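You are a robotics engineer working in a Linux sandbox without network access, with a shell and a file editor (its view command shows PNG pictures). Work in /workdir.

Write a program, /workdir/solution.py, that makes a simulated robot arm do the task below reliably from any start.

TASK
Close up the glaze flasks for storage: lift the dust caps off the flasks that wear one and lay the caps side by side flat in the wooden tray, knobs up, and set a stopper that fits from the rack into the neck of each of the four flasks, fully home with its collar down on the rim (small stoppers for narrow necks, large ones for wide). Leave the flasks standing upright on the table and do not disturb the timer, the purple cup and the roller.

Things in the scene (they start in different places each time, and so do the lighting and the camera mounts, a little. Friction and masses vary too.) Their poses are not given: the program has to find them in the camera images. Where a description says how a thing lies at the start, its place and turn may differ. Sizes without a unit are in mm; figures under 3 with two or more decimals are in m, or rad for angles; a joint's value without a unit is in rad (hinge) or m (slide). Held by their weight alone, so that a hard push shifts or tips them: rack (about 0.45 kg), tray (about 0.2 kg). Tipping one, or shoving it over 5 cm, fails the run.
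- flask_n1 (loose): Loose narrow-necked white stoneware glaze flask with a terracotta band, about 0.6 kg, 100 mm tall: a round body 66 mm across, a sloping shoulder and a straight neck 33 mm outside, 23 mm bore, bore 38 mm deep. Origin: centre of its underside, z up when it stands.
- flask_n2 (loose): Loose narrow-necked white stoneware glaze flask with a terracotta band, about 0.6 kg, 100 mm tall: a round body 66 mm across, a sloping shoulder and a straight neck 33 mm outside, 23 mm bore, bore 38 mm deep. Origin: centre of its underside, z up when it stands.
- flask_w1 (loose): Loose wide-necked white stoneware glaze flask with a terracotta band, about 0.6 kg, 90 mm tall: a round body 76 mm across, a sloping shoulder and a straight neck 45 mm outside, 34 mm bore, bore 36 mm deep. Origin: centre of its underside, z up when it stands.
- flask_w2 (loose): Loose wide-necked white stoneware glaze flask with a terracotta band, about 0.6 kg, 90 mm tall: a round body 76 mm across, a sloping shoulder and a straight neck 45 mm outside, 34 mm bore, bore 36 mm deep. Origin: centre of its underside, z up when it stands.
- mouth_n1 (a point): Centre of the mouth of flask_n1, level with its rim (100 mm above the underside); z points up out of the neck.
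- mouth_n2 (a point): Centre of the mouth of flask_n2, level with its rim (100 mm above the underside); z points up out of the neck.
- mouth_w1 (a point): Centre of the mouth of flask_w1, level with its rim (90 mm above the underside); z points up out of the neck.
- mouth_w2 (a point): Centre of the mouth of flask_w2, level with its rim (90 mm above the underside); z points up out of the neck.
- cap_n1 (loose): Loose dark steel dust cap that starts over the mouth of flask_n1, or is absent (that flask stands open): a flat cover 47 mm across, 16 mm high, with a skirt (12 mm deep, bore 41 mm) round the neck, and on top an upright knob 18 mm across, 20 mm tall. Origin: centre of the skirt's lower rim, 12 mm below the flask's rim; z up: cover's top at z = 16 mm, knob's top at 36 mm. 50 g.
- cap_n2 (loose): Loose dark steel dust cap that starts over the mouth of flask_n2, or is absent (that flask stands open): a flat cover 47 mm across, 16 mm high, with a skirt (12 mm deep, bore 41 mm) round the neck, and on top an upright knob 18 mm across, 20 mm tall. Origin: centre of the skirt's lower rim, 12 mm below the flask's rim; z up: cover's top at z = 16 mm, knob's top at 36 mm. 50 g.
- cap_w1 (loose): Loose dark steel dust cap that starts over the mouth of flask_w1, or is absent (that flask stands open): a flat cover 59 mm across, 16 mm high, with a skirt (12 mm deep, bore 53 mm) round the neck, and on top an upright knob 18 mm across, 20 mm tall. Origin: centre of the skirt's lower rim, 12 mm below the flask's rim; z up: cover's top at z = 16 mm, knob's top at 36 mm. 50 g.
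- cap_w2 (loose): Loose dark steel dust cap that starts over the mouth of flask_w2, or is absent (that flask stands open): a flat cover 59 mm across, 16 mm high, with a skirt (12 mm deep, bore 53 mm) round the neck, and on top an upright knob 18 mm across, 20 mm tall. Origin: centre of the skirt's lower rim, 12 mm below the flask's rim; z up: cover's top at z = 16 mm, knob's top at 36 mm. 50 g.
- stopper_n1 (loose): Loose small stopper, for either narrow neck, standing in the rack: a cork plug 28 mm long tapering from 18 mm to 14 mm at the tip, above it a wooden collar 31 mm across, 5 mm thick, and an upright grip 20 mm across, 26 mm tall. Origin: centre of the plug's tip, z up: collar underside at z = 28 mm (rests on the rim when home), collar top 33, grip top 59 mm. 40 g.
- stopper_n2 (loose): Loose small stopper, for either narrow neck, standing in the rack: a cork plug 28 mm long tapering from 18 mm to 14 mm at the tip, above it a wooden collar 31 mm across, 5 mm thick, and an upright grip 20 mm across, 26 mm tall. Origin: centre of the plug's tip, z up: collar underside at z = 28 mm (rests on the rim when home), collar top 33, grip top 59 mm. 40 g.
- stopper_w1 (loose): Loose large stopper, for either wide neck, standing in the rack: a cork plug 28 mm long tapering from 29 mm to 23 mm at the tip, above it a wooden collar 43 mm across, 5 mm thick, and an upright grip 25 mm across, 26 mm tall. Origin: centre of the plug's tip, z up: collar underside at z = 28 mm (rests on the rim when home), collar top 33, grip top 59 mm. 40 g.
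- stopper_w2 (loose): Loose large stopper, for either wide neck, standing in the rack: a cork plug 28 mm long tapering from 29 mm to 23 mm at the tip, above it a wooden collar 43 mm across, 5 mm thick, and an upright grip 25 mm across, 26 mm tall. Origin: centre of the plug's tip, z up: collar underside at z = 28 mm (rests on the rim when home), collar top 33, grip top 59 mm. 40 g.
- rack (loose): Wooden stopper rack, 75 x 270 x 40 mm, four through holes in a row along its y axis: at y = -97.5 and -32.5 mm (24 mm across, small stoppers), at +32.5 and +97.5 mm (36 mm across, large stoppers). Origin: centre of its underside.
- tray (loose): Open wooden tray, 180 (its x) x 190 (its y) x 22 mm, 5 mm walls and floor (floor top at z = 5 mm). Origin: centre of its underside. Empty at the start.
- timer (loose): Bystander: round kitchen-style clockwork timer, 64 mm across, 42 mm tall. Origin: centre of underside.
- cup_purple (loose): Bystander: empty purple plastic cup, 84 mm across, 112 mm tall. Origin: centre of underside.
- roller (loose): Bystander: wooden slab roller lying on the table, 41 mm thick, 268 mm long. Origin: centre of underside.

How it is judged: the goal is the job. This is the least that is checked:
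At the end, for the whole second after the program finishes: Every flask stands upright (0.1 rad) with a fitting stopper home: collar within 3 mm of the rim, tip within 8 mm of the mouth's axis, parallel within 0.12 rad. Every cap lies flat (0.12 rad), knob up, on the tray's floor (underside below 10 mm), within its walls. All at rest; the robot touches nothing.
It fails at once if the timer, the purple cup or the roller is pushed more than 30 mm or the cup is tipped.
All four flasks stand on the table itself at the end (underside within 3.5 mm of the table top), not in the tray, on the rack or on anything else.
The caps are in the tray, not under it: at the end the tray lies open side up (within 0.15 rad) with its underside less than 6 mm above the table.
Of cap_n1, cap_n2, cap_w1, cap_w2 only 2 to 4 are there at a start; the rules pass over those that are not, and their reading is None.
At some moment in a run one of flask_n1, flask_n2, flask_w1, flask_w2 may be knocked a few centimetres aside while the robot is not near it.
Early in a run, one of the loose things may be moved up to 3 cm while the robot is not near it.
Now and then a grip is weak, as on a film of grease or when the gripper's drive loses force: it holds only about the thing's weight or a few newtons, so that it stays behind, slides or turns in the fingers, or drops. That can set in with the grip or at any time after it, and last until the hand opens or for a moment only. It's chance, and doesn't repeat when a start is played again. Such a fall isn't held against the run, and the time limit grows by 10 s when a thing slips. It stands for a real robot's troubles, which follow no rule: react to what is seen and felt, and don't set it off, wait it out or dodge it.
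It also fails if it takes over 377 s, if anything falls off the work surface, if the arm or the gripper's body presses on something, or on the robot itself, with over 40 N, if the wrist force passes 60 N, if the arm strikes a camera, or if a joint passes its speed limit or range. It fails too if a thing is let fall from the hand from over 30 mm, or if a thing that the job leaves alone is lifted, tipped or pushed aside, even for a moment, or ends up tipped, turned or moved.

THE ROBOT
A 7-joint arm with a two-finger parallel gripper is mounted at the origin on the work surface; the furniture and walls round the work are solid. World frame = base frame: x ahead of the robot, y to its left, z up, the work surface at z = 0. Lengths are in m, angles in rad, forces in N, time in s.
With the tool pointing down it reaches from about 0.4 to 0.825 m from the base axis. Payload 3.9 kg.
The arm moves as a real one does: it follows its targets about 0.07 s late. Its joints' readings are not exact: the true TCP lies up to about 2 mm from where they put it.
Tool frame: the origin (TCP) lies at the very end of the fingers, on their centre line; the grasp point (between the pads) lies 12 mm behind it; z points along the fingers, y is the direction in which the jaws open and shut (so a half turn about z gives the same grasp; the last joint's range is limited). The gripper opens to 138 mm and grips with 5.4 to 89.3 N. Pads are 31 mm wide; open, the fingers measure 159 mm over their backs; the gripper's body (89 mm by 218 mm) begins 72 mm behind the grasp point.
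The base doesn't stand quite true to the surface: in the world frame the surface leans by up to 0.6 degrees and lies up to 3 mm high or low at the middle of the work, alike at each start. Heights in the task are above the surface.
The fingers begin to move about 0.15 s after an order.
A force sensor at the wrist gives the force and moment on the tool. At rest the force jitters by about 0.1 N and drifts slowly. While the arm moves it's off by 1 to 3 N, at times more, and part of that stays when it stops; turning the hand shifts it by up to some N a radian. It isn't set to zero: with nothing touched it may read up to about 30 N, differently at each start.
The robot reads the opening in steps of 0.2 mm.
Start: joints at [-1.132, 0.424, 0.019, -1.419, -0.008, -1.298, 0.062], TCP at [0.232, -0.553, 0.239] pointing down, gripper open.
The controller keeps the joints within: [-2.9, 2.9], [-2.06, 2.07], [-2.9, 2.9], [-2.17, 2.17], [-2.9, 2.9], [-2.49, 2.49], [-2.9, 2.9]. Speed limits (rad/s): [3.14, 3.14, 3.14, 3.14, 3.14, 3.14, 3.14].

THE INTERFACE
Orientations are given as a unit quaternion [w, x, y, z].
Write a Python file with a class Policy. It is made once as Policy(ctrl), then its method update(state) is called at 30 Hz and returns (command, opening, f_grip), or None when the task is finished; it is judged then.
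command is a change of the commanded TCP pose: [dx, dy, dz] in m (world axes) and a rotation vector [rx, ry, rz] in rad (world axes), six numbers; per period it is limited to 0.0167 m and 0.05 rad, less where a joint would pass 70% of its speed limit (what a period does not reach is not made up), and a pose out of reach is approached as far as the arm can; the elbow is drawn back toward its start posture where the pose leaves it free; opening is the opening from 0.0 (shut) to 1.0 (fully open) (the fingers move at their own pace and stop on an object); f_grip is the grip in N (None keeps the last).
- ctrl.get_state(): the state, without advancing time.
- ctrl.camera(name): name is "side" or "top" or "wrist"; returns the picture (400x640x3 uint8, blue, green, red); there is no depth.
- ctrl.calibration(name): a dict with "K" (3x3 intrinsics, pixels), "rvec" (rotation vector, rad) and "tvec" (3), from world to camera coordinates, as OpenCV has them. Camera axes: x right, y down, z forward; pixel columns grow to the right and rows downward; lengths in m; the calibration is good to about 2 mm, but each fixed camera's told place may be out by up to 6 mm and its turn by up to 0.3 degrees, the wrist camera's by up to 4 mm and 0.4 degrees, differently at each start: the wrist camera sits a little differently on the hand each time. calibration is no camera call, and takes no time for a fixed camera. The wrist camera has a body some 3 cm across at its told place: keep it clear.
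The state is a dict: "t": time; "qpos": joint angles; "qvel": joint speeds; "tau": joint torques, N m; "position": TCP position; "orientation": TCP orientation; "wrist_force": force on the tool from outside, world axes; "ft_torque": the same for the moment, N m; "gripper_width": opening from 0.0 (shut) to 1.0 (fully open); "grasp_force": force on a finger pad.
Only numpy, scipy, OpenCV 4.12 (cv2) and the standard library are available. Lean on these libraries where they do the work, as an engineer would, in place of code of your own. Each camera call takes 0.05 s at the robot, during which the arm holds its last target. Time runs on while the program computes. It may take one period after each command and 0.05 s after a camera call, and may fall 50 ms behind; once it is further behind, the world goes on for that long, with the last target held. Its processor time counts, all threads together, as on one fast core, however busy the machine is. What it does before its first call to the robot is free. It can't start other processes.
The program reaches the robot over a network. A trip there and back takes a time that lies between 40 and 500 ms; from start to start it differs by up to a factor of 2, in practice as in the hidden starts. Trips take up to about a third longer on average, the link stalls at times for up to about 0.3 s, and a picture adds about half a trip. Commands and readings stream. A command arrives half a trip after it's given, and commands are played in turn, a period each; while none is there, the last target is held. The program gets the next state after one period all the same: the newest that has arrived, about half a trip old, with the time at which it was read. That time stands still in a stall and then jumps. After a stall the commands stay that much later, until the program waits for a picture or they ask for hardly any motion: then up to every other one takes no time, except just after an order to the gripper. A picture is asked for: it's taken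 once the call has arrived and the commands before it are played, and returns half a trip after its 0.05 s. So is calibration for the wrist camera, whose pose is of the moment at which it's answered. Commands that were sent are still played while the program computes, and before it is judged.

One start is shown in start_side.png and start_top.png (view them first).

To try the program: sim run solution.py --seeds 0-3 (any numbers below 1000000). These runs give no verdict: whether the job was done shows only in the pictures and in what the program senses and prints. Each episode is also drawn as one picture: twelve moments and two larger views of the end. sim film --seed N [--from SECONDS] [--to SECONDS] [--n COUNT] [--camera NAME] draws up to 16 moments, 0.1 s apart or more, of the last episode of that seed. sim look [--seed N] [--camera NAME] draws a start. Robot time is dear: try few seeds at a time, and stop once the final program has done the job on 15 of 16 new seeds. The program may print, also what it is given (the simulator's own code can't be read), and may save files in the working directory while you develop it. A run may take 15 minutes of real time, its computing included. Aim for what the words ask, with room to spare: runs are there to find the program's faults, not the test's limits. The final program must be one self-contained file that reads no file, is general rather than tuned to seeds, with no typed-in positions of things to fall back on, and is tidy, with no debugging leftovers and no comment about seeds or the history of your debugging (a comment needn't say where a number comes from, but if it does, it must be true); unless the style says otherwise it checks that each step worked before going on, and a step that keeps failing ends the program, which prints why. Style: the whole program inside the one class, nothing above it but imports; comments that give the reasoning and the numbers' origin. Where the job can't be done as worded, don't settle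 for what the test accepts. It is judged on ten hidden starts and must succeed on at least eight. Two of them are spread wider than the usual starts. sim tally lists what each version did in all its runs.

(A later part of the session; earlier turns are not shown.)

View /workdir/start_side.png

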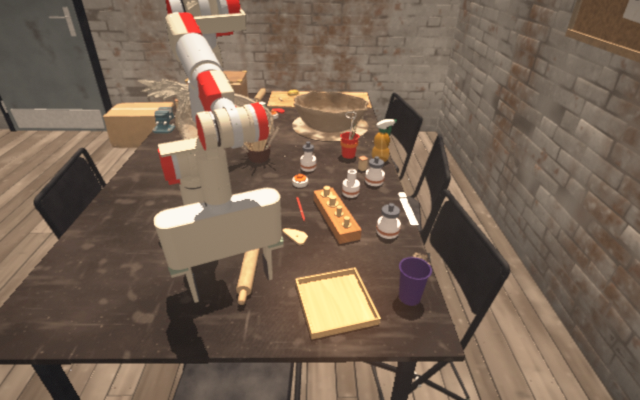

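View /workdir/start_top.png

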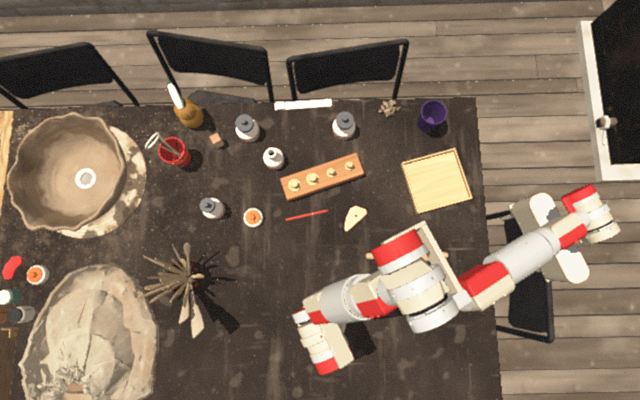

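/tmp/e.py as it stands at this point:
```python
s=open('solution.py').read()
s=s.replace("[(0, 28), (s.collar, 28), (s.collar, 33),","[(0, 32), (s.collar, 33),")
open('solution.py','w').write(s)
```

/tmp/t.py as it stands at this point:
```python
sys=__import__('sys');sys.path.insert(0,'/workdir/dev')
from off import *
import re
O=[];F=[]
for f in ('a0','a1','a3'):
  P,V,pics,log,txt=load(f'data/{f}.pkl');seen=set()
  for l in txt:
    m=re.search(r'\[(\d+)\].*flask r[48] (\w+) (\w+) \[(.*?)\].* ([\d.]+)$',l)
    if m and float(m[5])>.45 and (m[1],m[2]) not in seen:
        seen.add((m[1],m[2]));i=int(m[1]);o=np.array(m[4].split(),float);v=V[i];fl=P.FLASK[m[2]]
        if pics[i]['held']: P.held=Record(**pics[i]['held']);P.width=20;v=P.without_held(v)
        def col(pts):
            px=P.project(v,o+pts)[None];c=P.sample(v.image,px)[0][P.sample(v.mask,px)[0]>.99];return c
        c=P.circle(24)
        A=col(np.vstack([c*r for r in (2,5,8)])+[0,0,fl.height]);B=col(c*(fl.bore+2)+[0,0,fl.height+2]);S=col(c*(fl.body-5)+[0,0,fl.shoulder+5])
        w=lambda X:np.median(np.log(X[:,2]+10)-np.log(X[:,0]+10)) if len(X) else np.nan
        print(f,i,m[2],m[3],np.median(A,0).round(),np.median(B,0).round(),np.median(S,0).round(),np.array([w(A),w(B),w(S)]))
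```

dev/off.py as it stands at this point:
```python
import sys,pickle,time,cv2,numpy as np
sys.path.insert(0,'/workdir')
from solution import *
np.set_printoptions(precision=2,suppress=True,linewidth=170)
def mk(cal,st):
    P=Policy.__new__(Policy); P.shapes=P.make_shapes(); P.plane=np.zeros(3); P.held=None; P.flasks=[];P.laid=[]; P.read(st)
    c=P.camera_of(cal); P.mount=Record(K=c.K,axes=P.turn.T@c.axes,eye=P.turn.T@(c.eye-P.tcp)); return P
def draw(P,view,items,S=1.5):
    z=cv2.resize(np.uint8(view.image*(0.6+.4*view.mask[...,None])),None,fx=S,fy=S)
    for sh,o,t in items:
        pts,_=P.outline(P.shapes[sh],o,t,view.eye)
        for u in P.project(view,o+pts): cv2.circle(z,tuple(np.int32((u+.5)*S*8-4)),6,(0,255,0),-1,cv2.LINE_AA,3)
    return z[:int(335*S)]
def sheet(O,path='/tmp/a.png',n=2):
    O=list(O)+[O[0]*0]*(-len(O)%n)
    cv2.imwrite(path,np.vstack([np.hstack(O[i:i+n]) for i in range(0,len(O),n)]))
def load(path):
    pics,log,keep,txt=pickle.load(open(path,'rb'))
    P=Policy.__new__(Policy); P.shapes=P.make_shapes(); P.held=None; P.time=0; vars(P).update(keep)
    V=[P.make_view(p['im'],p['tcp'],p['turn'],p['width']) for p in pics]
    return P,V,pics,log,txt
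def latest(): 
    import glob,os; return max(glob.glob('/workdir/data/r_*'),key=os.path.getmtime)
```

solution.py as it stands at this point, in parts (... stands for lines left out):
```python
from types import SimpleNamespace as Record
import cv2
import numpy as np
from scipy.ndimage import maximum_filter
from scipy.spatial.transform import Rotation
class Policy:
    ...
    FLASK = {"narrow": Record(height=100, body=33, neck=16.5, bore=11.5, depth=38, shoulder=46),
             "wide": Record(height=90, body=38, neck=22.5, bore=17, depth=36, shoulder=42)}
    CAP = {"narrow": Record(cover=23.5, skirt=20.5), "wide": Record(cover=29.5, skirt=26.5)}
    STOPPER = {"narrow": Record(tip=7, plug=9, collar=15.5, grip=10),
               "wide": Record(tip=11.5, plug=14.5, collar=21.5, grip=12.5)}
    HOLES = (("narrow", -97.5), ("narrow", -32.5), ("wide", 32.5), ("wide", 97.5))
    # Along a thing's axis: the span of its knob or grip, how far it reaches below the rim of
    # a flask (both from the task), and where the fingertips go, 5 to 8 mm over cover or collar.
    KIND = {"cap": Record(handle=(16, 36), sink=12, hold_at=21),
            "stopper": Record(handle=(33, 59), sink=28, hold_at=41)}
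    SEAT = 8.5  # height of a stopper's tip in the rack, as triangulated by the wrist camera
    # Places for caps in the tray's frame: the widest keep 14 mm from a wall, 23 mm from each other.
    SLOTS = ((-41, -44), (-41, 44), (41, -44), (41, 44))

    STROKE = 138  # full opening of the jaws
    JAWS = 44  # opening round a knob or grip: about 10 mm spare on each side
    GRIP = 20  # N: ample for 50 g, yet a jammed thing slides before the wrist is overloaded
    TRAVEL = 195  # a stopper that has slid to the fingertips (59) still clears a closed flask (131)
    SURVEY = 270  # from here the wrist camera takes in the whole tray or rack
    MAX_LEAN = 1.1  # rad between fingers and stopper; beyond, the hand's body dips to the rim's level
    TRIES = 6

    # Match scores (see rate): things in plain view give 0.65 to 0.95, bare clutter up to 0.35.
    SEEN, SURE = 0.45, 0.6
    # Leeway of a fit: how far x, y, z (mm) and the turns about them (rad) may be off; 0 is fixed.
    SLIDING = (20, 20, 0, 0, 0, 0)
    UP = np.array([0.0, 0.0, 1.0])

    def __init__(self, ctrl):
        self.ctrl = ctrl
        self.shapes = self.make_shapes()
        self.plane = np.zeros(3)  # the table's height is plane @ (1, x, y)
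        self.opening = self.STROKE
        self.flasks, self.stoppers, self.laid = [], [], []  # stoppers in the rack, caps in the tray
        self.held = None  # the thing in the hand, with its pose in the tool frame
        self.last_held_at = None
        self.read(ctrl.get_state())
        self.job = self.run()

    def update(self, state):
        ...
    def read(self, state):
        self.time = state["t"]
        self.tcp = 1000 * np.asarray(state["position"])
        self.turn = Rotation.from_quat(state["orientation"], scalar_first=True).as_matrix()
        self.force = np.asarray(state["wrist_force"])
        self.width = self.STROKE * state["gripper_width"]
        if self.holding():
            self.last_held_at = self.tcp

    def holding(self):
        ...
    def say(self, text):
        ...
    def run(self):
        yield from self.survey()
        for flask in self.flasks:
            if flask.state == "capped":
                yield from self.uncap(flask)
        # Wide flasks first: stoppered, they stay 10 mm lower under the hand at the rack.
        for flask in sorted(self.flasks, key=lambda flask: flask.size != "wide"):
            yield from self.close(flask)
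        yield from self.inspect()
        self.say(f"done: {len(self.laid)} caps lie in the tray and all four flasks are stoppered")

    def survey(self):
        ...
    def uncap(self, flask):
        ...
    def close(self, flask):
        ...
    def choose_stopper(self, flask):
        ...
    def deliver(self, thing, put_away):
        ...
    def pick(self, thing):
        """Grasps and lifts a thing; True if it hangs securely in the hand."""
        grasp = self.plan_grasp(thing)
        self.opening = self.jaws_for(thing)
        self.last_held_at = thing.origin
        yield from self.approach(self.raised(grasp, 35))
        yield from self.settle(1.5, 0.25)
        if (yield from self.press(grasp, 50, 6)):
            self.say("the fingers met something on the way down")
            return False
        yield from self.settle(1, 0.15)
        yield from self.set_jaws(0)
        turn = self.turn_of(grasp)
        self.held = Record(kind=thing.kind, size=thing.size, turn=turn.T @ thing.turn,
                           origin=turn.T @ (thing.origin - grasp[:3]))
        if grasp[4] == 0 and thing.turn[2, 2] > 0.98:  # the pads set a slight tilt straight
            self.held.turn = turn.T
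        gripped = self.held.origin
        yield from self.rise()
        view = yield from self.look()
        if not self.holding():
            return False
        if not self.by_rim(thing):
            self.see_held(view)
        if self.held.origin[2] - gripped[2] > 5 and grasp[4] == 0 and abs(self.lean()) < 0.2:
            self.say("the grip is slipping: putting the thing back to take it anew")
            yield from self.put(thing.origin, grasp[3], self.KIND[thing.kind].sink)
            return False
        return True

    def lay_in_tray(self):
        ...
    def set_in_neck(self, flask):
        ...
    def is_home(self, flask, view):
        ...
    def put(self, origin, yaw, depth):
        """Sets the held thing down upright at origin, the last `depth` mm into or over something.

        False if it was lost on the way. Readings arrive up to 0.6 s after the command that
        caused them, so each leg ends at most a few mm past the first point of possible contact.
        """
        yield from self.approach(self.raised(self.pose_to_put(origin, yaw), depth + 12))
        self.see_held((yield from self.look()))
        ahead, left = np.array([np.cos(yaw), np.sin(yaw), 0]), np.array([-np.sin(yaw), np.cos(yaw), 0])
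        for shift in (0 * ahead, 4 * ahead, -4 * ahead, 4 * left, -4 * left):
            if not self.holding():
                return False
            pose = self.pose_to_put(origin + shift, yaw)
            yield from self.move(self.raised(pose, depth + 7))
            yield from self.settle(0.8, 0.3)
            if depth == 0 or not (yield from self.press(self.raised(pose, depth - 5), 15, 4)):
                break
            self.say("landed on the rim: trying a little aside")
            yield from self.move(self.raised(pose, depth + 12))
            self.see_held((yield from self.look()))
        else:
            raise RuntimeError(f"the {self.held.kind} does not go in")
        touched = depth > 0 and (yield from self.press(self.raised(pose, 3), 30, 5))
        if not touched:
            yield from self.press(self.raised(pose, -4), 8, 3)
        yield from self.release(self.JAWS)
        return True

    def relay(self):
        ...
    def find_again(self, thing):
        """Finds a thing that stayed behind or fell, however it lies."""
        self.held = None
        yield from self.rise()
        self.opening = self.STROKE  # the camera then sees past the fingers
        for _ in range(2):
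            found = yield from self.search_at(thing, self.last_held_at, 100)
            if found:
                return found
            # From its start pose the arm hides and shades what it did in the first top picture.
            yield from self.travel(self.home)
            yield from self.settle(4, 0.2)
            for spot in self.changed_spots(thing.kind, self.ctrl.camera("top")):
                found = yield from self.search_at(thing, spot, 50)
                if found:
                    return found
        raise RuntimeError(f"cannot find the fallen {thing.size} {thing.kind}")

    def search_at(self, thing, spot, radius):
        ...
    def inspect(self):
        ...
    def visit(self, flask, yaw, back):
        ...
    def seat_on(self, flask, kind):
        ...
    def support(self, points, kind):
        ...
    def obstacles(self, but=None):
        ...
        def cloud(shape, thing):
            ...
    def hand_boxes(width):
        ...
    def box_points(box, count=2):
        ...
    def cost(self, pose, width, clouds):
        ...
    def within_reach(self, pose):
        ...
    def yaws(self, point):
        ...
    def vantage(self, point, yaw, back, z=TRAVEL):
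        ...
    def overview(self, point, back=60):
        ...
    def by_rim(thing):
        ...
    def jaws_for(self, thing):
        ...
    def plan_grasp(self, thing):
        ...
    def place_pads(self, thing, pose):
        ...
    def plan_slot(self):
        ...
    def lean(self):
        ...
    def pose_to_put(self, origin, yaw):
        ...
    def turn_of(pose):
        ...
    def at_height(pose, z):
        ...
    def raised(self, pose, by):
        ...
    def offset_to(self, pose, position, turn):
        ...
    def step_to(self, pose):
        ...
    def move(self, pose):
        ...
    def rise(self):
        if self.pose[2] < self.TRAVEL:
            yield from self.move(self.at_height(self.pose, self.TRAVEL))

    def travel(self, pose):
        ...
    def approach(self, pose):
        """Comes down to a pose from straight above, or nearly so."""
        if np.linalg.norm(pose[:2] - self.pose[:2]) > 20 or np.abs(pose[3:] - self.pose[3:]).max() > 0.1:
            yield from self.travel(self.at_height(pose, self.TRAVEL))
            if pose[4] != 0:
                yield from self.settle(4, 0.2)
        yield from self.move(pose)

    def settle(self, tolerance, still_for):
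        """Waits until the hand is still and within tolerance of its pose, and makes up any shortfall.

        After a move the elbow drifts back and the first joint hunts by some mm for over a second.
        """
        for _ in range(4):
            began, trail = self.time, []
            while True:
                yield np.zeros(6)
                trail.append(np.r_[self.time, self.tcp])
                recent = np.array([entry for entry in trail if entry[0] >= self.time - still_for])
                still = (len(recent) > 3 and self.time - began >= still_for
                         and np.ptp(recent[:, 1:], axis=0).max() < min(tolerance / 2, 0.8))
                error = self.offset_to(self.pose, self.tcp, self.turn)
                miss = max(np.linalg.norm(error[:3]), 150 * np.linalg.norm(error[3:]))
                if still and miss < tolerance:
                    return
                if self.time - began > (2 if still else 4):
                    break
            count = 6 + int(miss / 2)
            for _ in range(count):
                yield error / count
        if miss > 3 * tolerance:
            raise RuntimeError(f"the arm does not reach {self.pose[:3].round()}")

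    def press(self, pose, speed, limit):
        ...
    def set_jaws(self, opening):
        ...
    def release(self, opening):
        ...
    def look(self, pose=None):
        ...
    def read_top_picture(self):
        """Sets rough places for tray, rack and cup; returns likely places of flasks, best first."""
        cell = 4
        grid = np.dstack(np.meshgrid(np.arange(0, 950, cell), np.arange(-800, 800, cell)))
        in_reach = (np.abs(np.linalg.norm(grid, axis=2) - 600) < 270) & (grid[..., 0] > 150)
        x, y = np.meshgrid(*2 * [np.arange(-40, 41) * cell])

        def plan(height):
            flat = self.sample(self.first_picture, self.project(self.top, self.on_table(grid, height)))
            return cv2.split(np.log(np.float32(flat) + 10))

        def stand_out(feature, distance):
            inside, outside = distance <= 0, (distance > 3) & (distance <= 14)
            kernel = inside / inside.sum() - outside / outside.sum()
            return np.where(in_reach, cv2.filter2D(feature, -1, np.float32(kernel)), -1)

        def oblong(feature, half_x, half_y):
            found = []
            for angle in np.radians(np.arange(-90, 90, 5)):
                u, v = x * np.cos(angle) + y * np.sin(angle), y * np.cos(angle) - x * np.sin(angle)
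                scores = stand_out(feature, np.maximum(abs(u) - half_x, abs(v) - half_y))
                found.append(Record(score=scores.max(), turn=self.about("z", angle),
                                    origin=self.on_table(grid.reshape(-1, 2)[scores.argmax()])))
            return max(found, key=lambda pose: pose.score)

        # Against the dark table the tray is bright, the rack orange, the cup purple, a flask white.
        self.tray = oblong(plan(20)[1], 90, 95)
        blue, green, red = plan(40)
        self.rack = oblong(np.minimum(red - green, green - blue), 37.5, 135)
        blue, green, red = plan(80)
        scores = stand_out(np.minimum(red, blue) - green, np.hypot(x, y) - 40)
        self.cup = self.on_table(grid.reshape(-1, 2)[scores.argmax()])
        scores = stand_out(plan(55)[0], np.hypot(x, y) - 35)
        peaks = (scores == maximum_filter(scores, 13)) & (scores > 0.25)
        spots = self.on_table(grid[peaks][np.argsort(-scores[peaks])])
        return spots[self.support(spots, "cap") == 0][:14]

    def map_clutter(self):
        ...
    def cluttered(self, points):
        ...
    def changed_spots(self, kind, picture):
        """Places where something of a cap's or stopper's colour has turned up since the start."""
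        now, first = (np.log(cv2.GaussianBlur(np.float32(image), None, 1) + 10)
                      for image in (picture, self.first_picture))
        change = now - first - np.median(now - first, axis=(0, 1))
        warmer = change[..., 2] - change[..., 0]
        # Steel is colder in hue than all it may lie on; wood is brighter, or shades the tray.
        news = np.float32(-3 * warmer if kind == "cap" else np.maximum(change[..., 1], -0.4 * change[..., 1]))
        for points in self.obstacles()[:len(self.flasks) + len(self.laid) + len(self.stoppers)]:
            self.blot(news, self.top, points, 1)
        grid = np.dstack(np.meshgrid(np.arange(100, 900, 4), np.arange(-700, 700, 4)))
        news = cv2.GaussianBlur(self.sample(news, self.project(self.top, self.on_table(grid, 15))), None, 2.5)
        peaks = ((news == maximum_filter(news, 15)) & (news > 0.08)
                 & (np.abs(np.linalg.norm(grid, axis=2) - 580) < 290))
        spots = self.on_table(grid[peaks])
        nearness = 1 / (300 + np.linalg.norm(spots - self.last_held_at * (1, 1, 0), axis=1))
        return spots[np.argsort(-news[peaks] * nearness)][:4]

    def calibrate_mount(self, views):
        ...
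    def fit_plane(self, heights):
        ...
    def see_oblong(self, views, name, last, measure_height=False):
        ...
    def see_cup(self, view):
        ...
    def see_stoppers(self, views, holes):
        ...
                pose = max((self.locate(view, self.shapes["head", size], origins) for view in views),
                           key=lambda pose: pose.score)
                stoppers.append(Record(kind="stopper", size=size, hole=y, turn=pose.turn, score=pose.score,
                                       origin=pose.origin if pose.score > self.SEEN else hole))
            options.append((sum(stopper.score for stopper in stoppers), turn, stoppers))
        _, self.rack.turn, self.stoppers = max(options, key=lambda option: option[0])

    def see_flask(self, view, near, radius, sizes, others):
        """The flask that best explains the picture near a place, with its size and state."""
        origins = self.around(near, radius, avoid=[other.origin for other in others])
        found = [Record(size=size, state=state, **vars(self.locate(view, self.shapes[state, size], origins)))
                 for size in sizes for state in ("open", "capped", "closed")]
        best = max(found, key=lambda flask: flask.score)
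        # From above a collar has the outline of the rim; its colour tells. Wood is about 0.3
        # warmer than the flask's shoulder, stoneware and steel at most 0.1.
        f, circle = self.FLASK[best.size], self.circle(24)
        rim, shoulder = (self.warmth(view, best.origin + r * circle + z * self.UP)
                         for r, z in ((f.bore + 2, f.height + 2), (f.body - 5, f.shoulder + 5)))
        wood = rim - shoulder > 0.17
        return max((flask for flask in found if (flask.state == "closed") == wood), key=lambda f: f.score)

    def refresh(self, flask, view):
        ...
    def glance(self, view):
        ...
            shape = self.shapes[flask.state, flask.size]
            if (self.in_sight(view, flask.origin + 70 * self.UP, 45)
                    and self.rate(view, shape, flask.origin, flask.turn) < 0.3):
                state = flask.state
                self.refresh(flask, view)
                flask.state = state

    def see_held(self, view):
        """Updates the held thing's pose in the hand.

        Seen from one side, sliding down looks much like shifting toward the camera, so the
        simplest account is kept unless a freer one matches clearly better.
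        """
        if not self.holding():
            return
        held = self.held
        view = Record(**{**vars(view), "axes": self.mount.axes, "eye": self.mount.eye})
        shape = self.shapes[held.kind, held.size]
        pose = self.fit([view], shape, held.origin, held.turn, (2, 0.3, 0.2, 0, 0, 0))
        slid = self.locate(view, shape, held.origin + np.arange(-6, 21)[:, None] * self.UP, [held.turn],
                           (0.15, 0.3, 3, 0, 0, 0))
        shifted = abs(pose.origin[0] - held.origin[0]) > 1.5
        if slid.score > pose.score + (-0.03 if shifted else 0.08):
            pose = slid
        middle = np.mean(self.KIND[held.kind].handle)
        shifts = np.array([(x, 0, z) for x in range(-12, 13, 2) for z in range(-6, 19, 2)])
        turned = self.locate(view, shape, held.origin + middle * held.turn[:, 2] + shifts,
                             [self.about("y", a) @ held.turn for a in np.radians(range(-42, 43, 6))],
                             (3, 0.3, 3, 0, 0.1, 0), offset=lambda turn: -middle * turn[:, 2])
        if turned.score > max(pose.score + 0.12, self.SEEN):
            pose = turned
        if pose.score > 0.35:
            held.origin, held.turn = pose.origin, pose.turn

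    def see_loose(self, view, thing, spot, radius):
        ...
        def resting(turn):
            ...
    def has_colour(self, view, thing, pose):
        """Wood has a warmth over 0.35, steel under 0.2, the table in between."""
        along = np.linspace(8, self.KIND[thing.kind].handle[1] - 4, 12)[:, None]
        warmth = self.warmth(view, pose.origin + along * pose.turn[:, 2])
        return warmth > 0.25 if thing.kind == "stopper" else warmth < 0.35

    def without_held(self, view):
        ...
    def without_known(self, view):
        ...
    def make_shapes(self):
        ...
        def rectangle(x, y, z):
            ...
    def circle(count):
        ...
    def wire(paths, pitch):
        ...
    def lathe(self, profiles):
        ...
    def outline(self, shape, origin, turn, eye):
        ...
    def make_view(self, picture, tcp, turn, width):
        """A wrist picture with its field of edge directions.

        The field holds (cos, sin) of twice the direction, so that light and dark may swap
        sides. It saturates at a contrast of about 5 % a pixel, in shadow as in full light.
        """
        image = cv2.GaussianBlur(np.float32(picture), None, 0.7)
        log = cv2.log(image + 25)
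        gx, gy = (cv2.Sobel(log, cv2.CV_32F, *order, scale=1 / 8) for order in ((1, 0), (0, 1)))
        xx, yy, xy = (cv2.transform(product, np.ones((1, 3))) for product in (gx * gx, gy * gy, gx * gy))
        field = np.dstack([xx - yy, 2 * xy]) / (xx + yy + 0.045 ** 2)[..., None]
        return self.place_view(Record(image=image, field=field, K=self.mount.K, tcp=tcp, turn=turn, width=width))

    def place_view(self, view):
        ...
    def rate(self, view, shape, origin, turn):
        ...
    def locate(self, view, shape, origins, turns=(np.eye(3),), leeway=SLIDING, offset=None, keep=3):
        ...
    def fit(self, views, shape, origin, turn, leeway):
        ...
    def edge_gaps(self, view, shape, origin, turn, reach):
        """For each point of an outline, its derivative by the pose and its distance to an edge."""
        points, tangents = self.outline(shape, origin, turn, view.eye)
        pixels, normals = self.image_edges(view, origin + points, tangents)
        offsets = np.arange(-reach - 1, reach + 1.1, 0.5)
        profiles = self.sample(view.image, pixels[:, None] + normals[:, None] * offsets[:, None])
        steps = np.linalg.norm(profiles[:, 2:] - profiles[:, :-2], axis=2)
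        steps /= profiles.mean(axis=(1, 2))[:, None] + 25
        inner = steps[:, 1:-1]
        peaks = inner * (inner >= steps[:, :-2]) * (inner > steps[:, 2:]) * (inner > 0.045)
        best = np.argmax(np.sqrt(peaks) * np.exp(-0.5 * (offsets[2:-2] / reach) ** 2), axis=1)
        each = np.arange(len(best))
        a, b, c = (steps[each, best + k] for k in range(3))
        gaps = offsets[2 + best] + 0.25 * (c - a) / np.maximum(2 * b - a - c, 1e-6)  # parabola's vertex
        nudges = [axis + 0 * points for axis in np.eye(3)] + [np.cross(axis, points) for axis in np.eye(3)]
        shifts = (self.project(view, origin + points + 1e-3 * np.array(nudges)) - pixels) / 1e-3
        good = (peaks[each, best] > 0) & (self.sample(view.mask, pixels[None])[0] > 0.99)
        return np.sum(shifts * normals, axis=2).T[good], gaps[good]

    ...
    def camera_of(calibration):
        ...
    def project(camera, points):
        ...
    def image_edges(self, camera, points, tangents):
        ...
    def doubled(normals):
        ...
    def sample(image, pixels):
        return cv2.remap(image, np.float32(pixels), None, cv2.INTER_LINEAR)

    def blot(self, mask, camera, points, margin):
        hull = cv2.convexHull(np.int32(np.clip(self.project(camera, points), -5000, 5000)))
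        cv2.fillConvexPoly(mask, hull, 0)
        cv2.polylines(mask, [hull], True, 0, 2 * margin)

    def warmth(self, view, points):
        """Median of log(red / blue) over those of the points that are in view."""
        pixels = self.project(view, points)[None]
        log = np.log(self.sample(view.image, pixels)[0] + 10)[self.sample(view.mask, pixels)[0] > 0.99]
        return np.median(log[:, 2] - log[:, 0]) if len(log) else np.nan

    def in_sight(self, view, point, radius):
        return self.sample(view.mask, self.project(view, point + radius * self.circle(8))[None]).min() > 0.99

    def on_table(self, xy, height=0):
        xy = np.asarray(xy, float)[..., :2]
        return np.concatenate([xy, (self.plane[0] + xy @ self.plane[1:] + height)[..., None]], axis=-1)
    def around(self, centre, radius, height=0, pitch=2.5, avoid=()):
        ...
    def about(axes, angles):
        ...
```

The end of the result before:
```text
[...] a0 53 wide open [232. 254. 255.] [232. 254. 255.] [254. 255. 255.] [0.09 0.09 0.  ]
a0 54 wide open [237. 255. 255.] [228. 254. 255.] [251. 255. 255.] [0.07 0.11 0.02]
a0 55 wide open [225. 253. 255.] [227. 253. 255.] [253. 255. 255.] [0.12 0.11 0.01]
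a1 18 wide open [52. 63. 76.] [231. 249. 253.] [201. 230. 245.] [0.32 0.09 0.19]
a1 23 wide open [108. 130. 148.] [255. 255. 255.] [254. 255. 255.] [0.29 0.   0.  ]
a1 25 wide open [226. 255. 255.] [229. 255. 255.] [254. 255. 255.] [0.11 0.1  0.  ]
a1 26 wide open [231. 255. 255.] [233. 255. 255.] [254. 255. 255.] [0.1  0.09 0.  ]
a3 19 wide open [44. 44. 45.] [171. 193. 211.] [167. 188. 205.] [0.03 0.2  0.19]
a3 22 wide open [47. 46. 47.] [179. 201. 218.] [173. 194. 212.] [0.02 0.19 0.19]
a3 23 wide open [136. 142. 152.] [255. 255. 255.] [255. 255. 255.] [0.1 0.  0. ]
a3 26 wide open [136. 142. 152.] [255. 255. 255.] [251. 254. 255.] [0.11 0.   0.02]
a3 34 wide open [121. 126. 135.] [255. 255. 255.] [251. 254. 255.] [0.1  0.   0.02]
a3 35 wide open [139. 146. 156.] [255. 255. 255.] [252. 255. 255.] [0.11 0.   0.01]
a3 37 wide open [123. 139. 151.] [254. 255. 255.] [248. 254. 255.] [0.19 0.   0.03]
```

```bash
cd /workdir; cat > /tmp/t.py <<'E'
sys=__import__('sys');sys.path.insert(0,'/workdir/dev')
from off import *
import re,solution
src=open('solution.py').read()
D=np.diag([1.,-1,-1])
for eps in ('0.045 ** 2','0.03 ** 2','0.02 ** 2','(0.01 + 2 / (image[..., 1] + 25)) ** 2'):
  ns={};exec(src.replace('0.045 ** 2',eps),ns);import off;off.Policy=ns['Policy']
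  R={}
  for f in ('a0','a1','a3'):
    P,V,pics,log,txt=load(f'data/{f}.pkl')
    for l in txt:
      m=re.search(r'\[(\d+)\].*flask r(8|45) (\w+) (\w+) \[(.*?)\].* ([\d.]+)$',l)
      if m:
        i=int(m[1]);o=np.array(m[5].split(),float);v=V[i]
        if pics[i]['held']: P.held=Record(**pics[i]['held']);P.width=20;v=P.without_held(v)
        if m[2]=='8' and float(m[6])>.5:
            R.setdefault('flask',[]).append(P.locate(v,P.shapes[m[4],m[3]],P.around(o,4)).score)
            R.setdefault('flask off20',[]).append(P.locate(v,P.shapes[m[4],m[3]],P.around(o+[15,15,0],8)).score)
      m=re.search(r'\[(\d+)\].*pick (\w+) at \[(.*?)\]',l)
      if m and m[2]=='stopper':
        i=int(m[1]);o=np.array(m[3].split(),float);sz=pics[i+1]['held']['size']
        R.setdefault('stopper',[]).append(P.locate(V[i],P.shapes['head',sz],P.around(o,4,8.5)).score)
        R.setdefault('hole',[]).append(P.locate(V[i+1],P.shapes['head',sz],P.around(o,8,8.5)).score)
    for i,p in enumerate(pics):
      if p['held'] and p['width']>8:
        h=p['held'];R.setdefault('held '+h['kind'],[]).append(P.fit([P.place_view(Record(**{**vars(V[i]),'tcp':np.zeros(3),'turn':np.eye(3)}))],P.shapes[h['kind'],h['size']],np.array([0,0,21. if h['kind']=='cap' else 41]),D,(2,.3,.2,0,0,0)).score)
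    P.held=None
    for i in (1,2,3,len(V)-1,len(V)-3):
      for k in ('cap','stopper'):
        v=P.without_known(P.place_view(V[i]));R.setdefault('loose',[]).append(P.see_loose(v,Record(kind=k,size='narrow'),v.tcp+50*v.turn[:,0],100).score)
  print(eps)
  for k,x in R.items(): print('  ',k,np.percentile(x,[0,10,50,90,100]))
E
python3 /tmp/t.py 2>&1 | grep -v moved
cat > /tmp/t2.py <<'E'
sys=__import__('sys');sys.path.insert(0,'/workdir/dev')
from off import *
import glob
r1=pickle.load(open(glob.glob('data/p1*')[0],'rb'))[0]
P=mk(r1[2][2],r1[2][3]);t=P.camera_of(r1[0][2]);s=P.camera_of(r1[1][2])
def tri(a,b):
    Pm=[c.K@np.c_[c.axes.T,-c.axes.T@c.eye] for c in (t,s)]
    X=cv2.triangulatePoints(*Pm,np.array(a,float),np.array(b,float));return (X[:3]/X[3]).T
print(tri((100+200/3,60+90/3),(200+595/3,325/3)),tri((100+135/3,60+220/3),(200+490/3,298/3)),tri((100+237/3,60+555/3),(200+260/3,340/3)))
E
python3 /tmp/t2.py
```

```text
0.045 ** 2
   flask [0.61 0.62 0.7  0.81 0.86]
   flask off20 [0.05 0.09 0.14 0.21 0.28]
   stopper [0.55 0.56 0.76 0.77 0.79]
   hole [0.21 0.22 0.25 0.35 0.36]
   held cap [0.39 0.45 0.58 0.72 0.81]
   held stopper [0.36 0.43 0.53 0.76 0.79]
   loose [0.35 0.4  0.53 0.65 0.75]
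0.03 ** 2
   flask [0.66 0.68 0.75 0.85 0.88]
   flask off20 [0.05 0.1  0.15 0.22 0.3 ]
   stopper [0.6  0.62 0.79 0.8  0.82]
   hole [0.24 0.24 0.29 0.38 0.4 ]
   held cap [0.47 0.53 0.65 0.77 0.84]
   held stopper [0.44 0.49 0.64 0.82 0.84]
   loose [0.39 0.44 0.59 0.68 0.82]
0.02 ** 2
   flask [0.68 0.72 0.78 0.87 0.89]
   flask off20 [0.05 0.1  0.16 0.24 0.31]
   stopper [0.64 0.67 0.8  0.82 0.83]
   hole [0.25 0.26 0.32 0.4  0.43]
   held cap [0.54 0.59 0.7  0.8  0.87]
   held stopper [0.49 0.53 0.73 0.86 0.87]
   loose [0.36 0.46 0.61 0.69 0.86]
(0.01 + 2 / (image[..., 1] + 25)) ** 2
   flask [0.69 0.72 0.76 0.87 0.89]
   flask off20 [0.05 0.1  0.16 0.24 0.31]
   stopper [0.63 0.66 0.8  0.82 0.83]
   hole [0.24 0.25 0.29 0.38 0.4 ]
   held cap [0.47 0.48 0.63 0.76 0.84]
   held stopper [0.48 0.52 0.7  0.85 0.87]
   loose [0.43 0.46 0.61 0.71 0.85]
[[719.43 449.3  161.7 ]] [[574.67 501.03 183.92]] [[245.51 397.83 166.65]]
```

```bash
cd /workdir; cat > /tmp/e.py <<'E'
s=open('solution.py').read()
def rep(a,b,n=1):
    global s
    assert s.count(a)>=1,a
    s=s.replace(a,b)
rep("0.045 ** 2","0.025 ** 2"); rep("about 5 % a pixel","about 2.5 % a pixel"); rep("(inner > 0.045)","(inner > 0.035)")
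rep("5 to 8 mm over cover or collar","7 or 8 mm over cover or collar"); rep("hold_at=21","hold_at=23")
rep("give 0.65 to 0.95, bare clutter up to 0.35","give 0.6 to 0.95, clutter up to 0.4")
rep("SEEN, SURE = 0.45, 0.6","SEEN, SURE = 0.48, 0.6")
rep("        self.held = None  # the thing","        self.cover = \"capped\"  # the state of a flask that is not open: \"closed\" once the caps are off\n        self.held = None  # the thing")
rep("        # Wide flasks first","        self.cover = \"closed\"\n        # Wide flasks first")
rep("        self.width = self.STROKE * state[\"gripper_width\"]\n","        self.width = self.STROKE * state[\"gripper_width\"]\n        self.pad_force = state[\"grasp_force\"]\n")
rep("""        if self.held.origin[2] - gripped[2] > 5 and grasp[4] == 0 and abs(self.lean()) < 0.2:""",
"""        slipping = self.held.origin[2] - gripped[2] > 5 or self.pad_force < self.GRIP / 4
        if slipping and grasp[4] == 0 and abs(self.lean()) < 0.2:""")
rep("""            if depth == 0 or not (yield from self.press(self.raised(pose, depth - 5), 15, 4)):
                break
""","""            touched = depth > 0 and ((yield from self.press(self.raised(pose, depth - 5), 15, 4))
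                                     or (yield from self.press(self.raised(pose, 3), 30, 5)))
            if not touched or self.tcp[2] - pose[2] < depth / 2:  # past halfway it drops home by itself
                break
""")
rep("""        touched = depth > 0 and (yield from self.press(self.raised(pose, 3), 30, 5))
        if not touched:
            yield from self.press(self.raised(pose, -4), 8, 3)""","""        if not touched:
            yield from self.press(self.raised(pose, -3.5), 8, 3)""")
rep("""        if self.pose[2] < self.TRAVEL:
            yield from self.move(self.at_height(self.pose, self.TRAVEL))
""","""        \"\"\"Goes up, slowly at first: the joints break free one by one, and a brisk start swerves by 7 mm.\"\"\"
        if self.pose[2] < self.TRAVEL - 30:
            start = self.pose
            for u in np.linspace(0, 1, 28)[1:]:
                yield self.step_to(self.raised(start, 28 * u ** 1.5))
        if self.pose[2] < self.TRAVEL:
            yield from self.move(self.at_height(self.pose, self.TRAVEL))
""")
a=s.index("    def see_flask(");b=s.index("    def see_held(")
s=s[:a]+'''    def see_flask(self, view, near, radius, sizes, others, states=None):
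        """The flask that best explains the picture near a place, with its size and state."""
        origins = self.around(near, radius, avoid=[other.origin for other in others])
        flask = max((Record(size=size, state=state, **vars(self.locate(view, self.shapes[state, size], origins)))
                     for size in sizes for state in states or ("open", self.cover)), key=lambda f: f.score)
        if self.cover == "closed":
            # From above a collar has the outline of the rim, so colour tells. Wood is some 0.3
            # warmer than the shoulder, or else overexposed; a bare bore's red stays under 200.
            f, circle = self.FLASK[flask.size], self.circle(24)
            bore, rim, shoulder = (self.colour(view, flask.origin + r * circle + z * self.UP) for r, z in (
                (5, f.height), (f.bore + 2, f.height + 2), (f.body - 5, f.shoulder + 5)))
            wood = self.warmth(rim) - self.warmth(shoulder) > 0.17 or bore[2] > 235
            flask.state = "closed" if wood else "open"
        return flask

    def refresh(self, flask, view):
        """Measures a flask anew, searching wider if it is not where it was; False if not seen."""
        others = [other for other in self.flasks if other is not flask]
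        found = self.see_flask(view, flask.origin, 10, [flask.size], others)
        if found.score < 0.55:
            found = self.see_flask(view, flask.origin, 110, [flask.size], others, [flask.state])
            if found.score < self.SURE or found.state != flask.state:
                return False
            self.say(f"a {flask.size} flask has been moved")
        vars(flask).update(vars(found))
        return True

    def glance(self, view):
        """Keeps track of the flasks that happen to be in view: they are obstacles too."""
        for flask in self.flasks:
            shape = self.shapes[flask.state, flask.size]
            if (self.in_sight(view, flask.origin + 70 * self.UP, 30)
                    and self.rate(view, shape, flask.origin, flask.turn) < 0.3):
                state = flask.state
                self.refresh(flask, view)
                flask.state = state

'''+s[b:]
rep("""        middle = np.mean(self.KIND[held.kind].handle)
        shifts = np.array([(x, 0, z) for x in range(-12, 13, 2) for z in range(-6, 19, 2)])
        turned = self.locate(view, shape, held.origin + middle * held.turn[:, 2] + shifts,
                             [self.about("y", a) @ held.turn for a in np.radians(range(-42, 43, 6))],
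                             (3, 0.3, 3, 0, 0.1, 0), offset=lambda turn: -middle * turn[:, 2])
        if turned.score > max(pose.score + 0.12, self.SEEN):
            pose = turned
        if pose.score > 0.35:""","""        leaning = abs(self.lean()) > 0.2
        if leaning or pose.score < 0.35:  # what hangs plumb has no cause to turn
            middle = np.mean(self.KIND[held.kind].handle)
            shifts = np.array([(x, 0, z) for x in range(-12, 13, 2) for z in range(-6, 19, 2)])
            turned = self.locate(view, shape, held.origin + middle * held.turn[:, 2] + shifts,
                                 [self.about("y", a) @ held.turn for a in np.radians(range(-60, 61, 6))],
                                 (2, 0.3, 2, 0, 0.05, 0), offset=lambda turn: -middle * turn[:, 2])
            if turned.score > max(pose.score + (0.08 if leaning else 0.25), self.SEEN):
                pose = turned
        if pose.score > 0.35:""")
rep("warmth = self.warmth(view, pose.origin + along * pose.turn[:, 2])","warmth = self.warmth(self.colour(view, pose.origin + along * pose.turn[:, 2]))")
a=s.index("    def warmth(");b=s.index("    def in_sight(")
s=s[:a]+'''    def colour(self, view, points):
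        """Median blue, green and red at those of the points that are in view."""
        pixels = self.project(view, points)[None]
        seen = self.sample(view.image, pixels)[0][self.sample(view.mask, pixels)[0] > 0.99]
        return np.median(seen, axis=0) if len(seen) else np.full(3, np.nan)

    @staticmethod
    def warmth(colour):
        return np.log((colour[2] + 10) / (colour[0] + 10))

'''+s[b:]
rep("self.rack = oblong(np.minimum(red - green, green - blue), 37.5, 135)","self.rack = oblong(2 * red - blue, 37.5, 135)")
rep("the rack orange","the rack bright and warm")
rep("""            yield from self.settle(4, 0.2)
            for spot in""","""            yield from self.settle(4, 2)  # long enough for the elbow to drift back too
            for spot in""")
rep("if self.time - began > (2 if still else 4):","if self.time - began > still_for + (1.7 if still else 3.7):")
rep("""        for points in self.obstacles()[:len(self.flasks) + len(self.laid) + len(self.stoppers)]:
            self.blot(news""","""        # The arm is never back to the pixel: leave out all large clutter, with a border.
        news *= 1 - cv2.dilate(cv2.erode(self.clutter, np.ones((15, 15))), np.ones((31, 31)))
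        for points in self.obstacles()[:len(self.flasks) + len(self.laid) + len(self.stoppers)]:
            self.blot(news""")
rep("- 580) < 290))","- 580) < 270))")
open('solution.py','w').write(s)
E
python3 /tmp/e.py; sed -i "s/P.held=None; P.time=0;/P.held=None; P.time=0; P.cover='closed';/" dev/off.py; mkdir -p tops; for s in $(seq 0 35); do f=$(sim look --seed $s --camera top | awk '{print $2}'); mv $f tops/$s.png; done
cat > /tmp/t2.py <<'E'
sys=__import__('sys');sys.path.insert(0,'/workdir/dev')
from off import *
P,V,pics,log,txt=load('data/a0.pkl');P.flasks=[];P.plane*=0;O=[]
for s in range(36):
    P.first_picture=cv2.imread(f'tops/{s}.png');sp=P.read_top_picture();z=P.first_picture.copy()
    for n in('tray','rack'):
        o=getattr(P,n)
        for u in P.project(P.top,o.origin+P.shapes[n].points@o.turn.T): cv2.circle(z,tuple(np.int32(u)),0,(255,0,0),-1)
    cv2.circle(z,tuple(np.int32(P.project(P.top,P.cup+[0,0,80]))),13,(0,255,255),1)
    for i,p in enumerate(sp[:8]): cv2.putText(z,str(i),tuple(np.int32(P.project(P.top,p+[0,0,55]))+[7,0]),0,.45,(0,255,0),1)
    cv2.putText(z,str(s),(135,100),0,.5,(255,255,0),1)
    O.append(z[80:270,130:500])
sheet(O,n=5)
E
python3 /tmp/t2.py
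```

View /tmp/a.png

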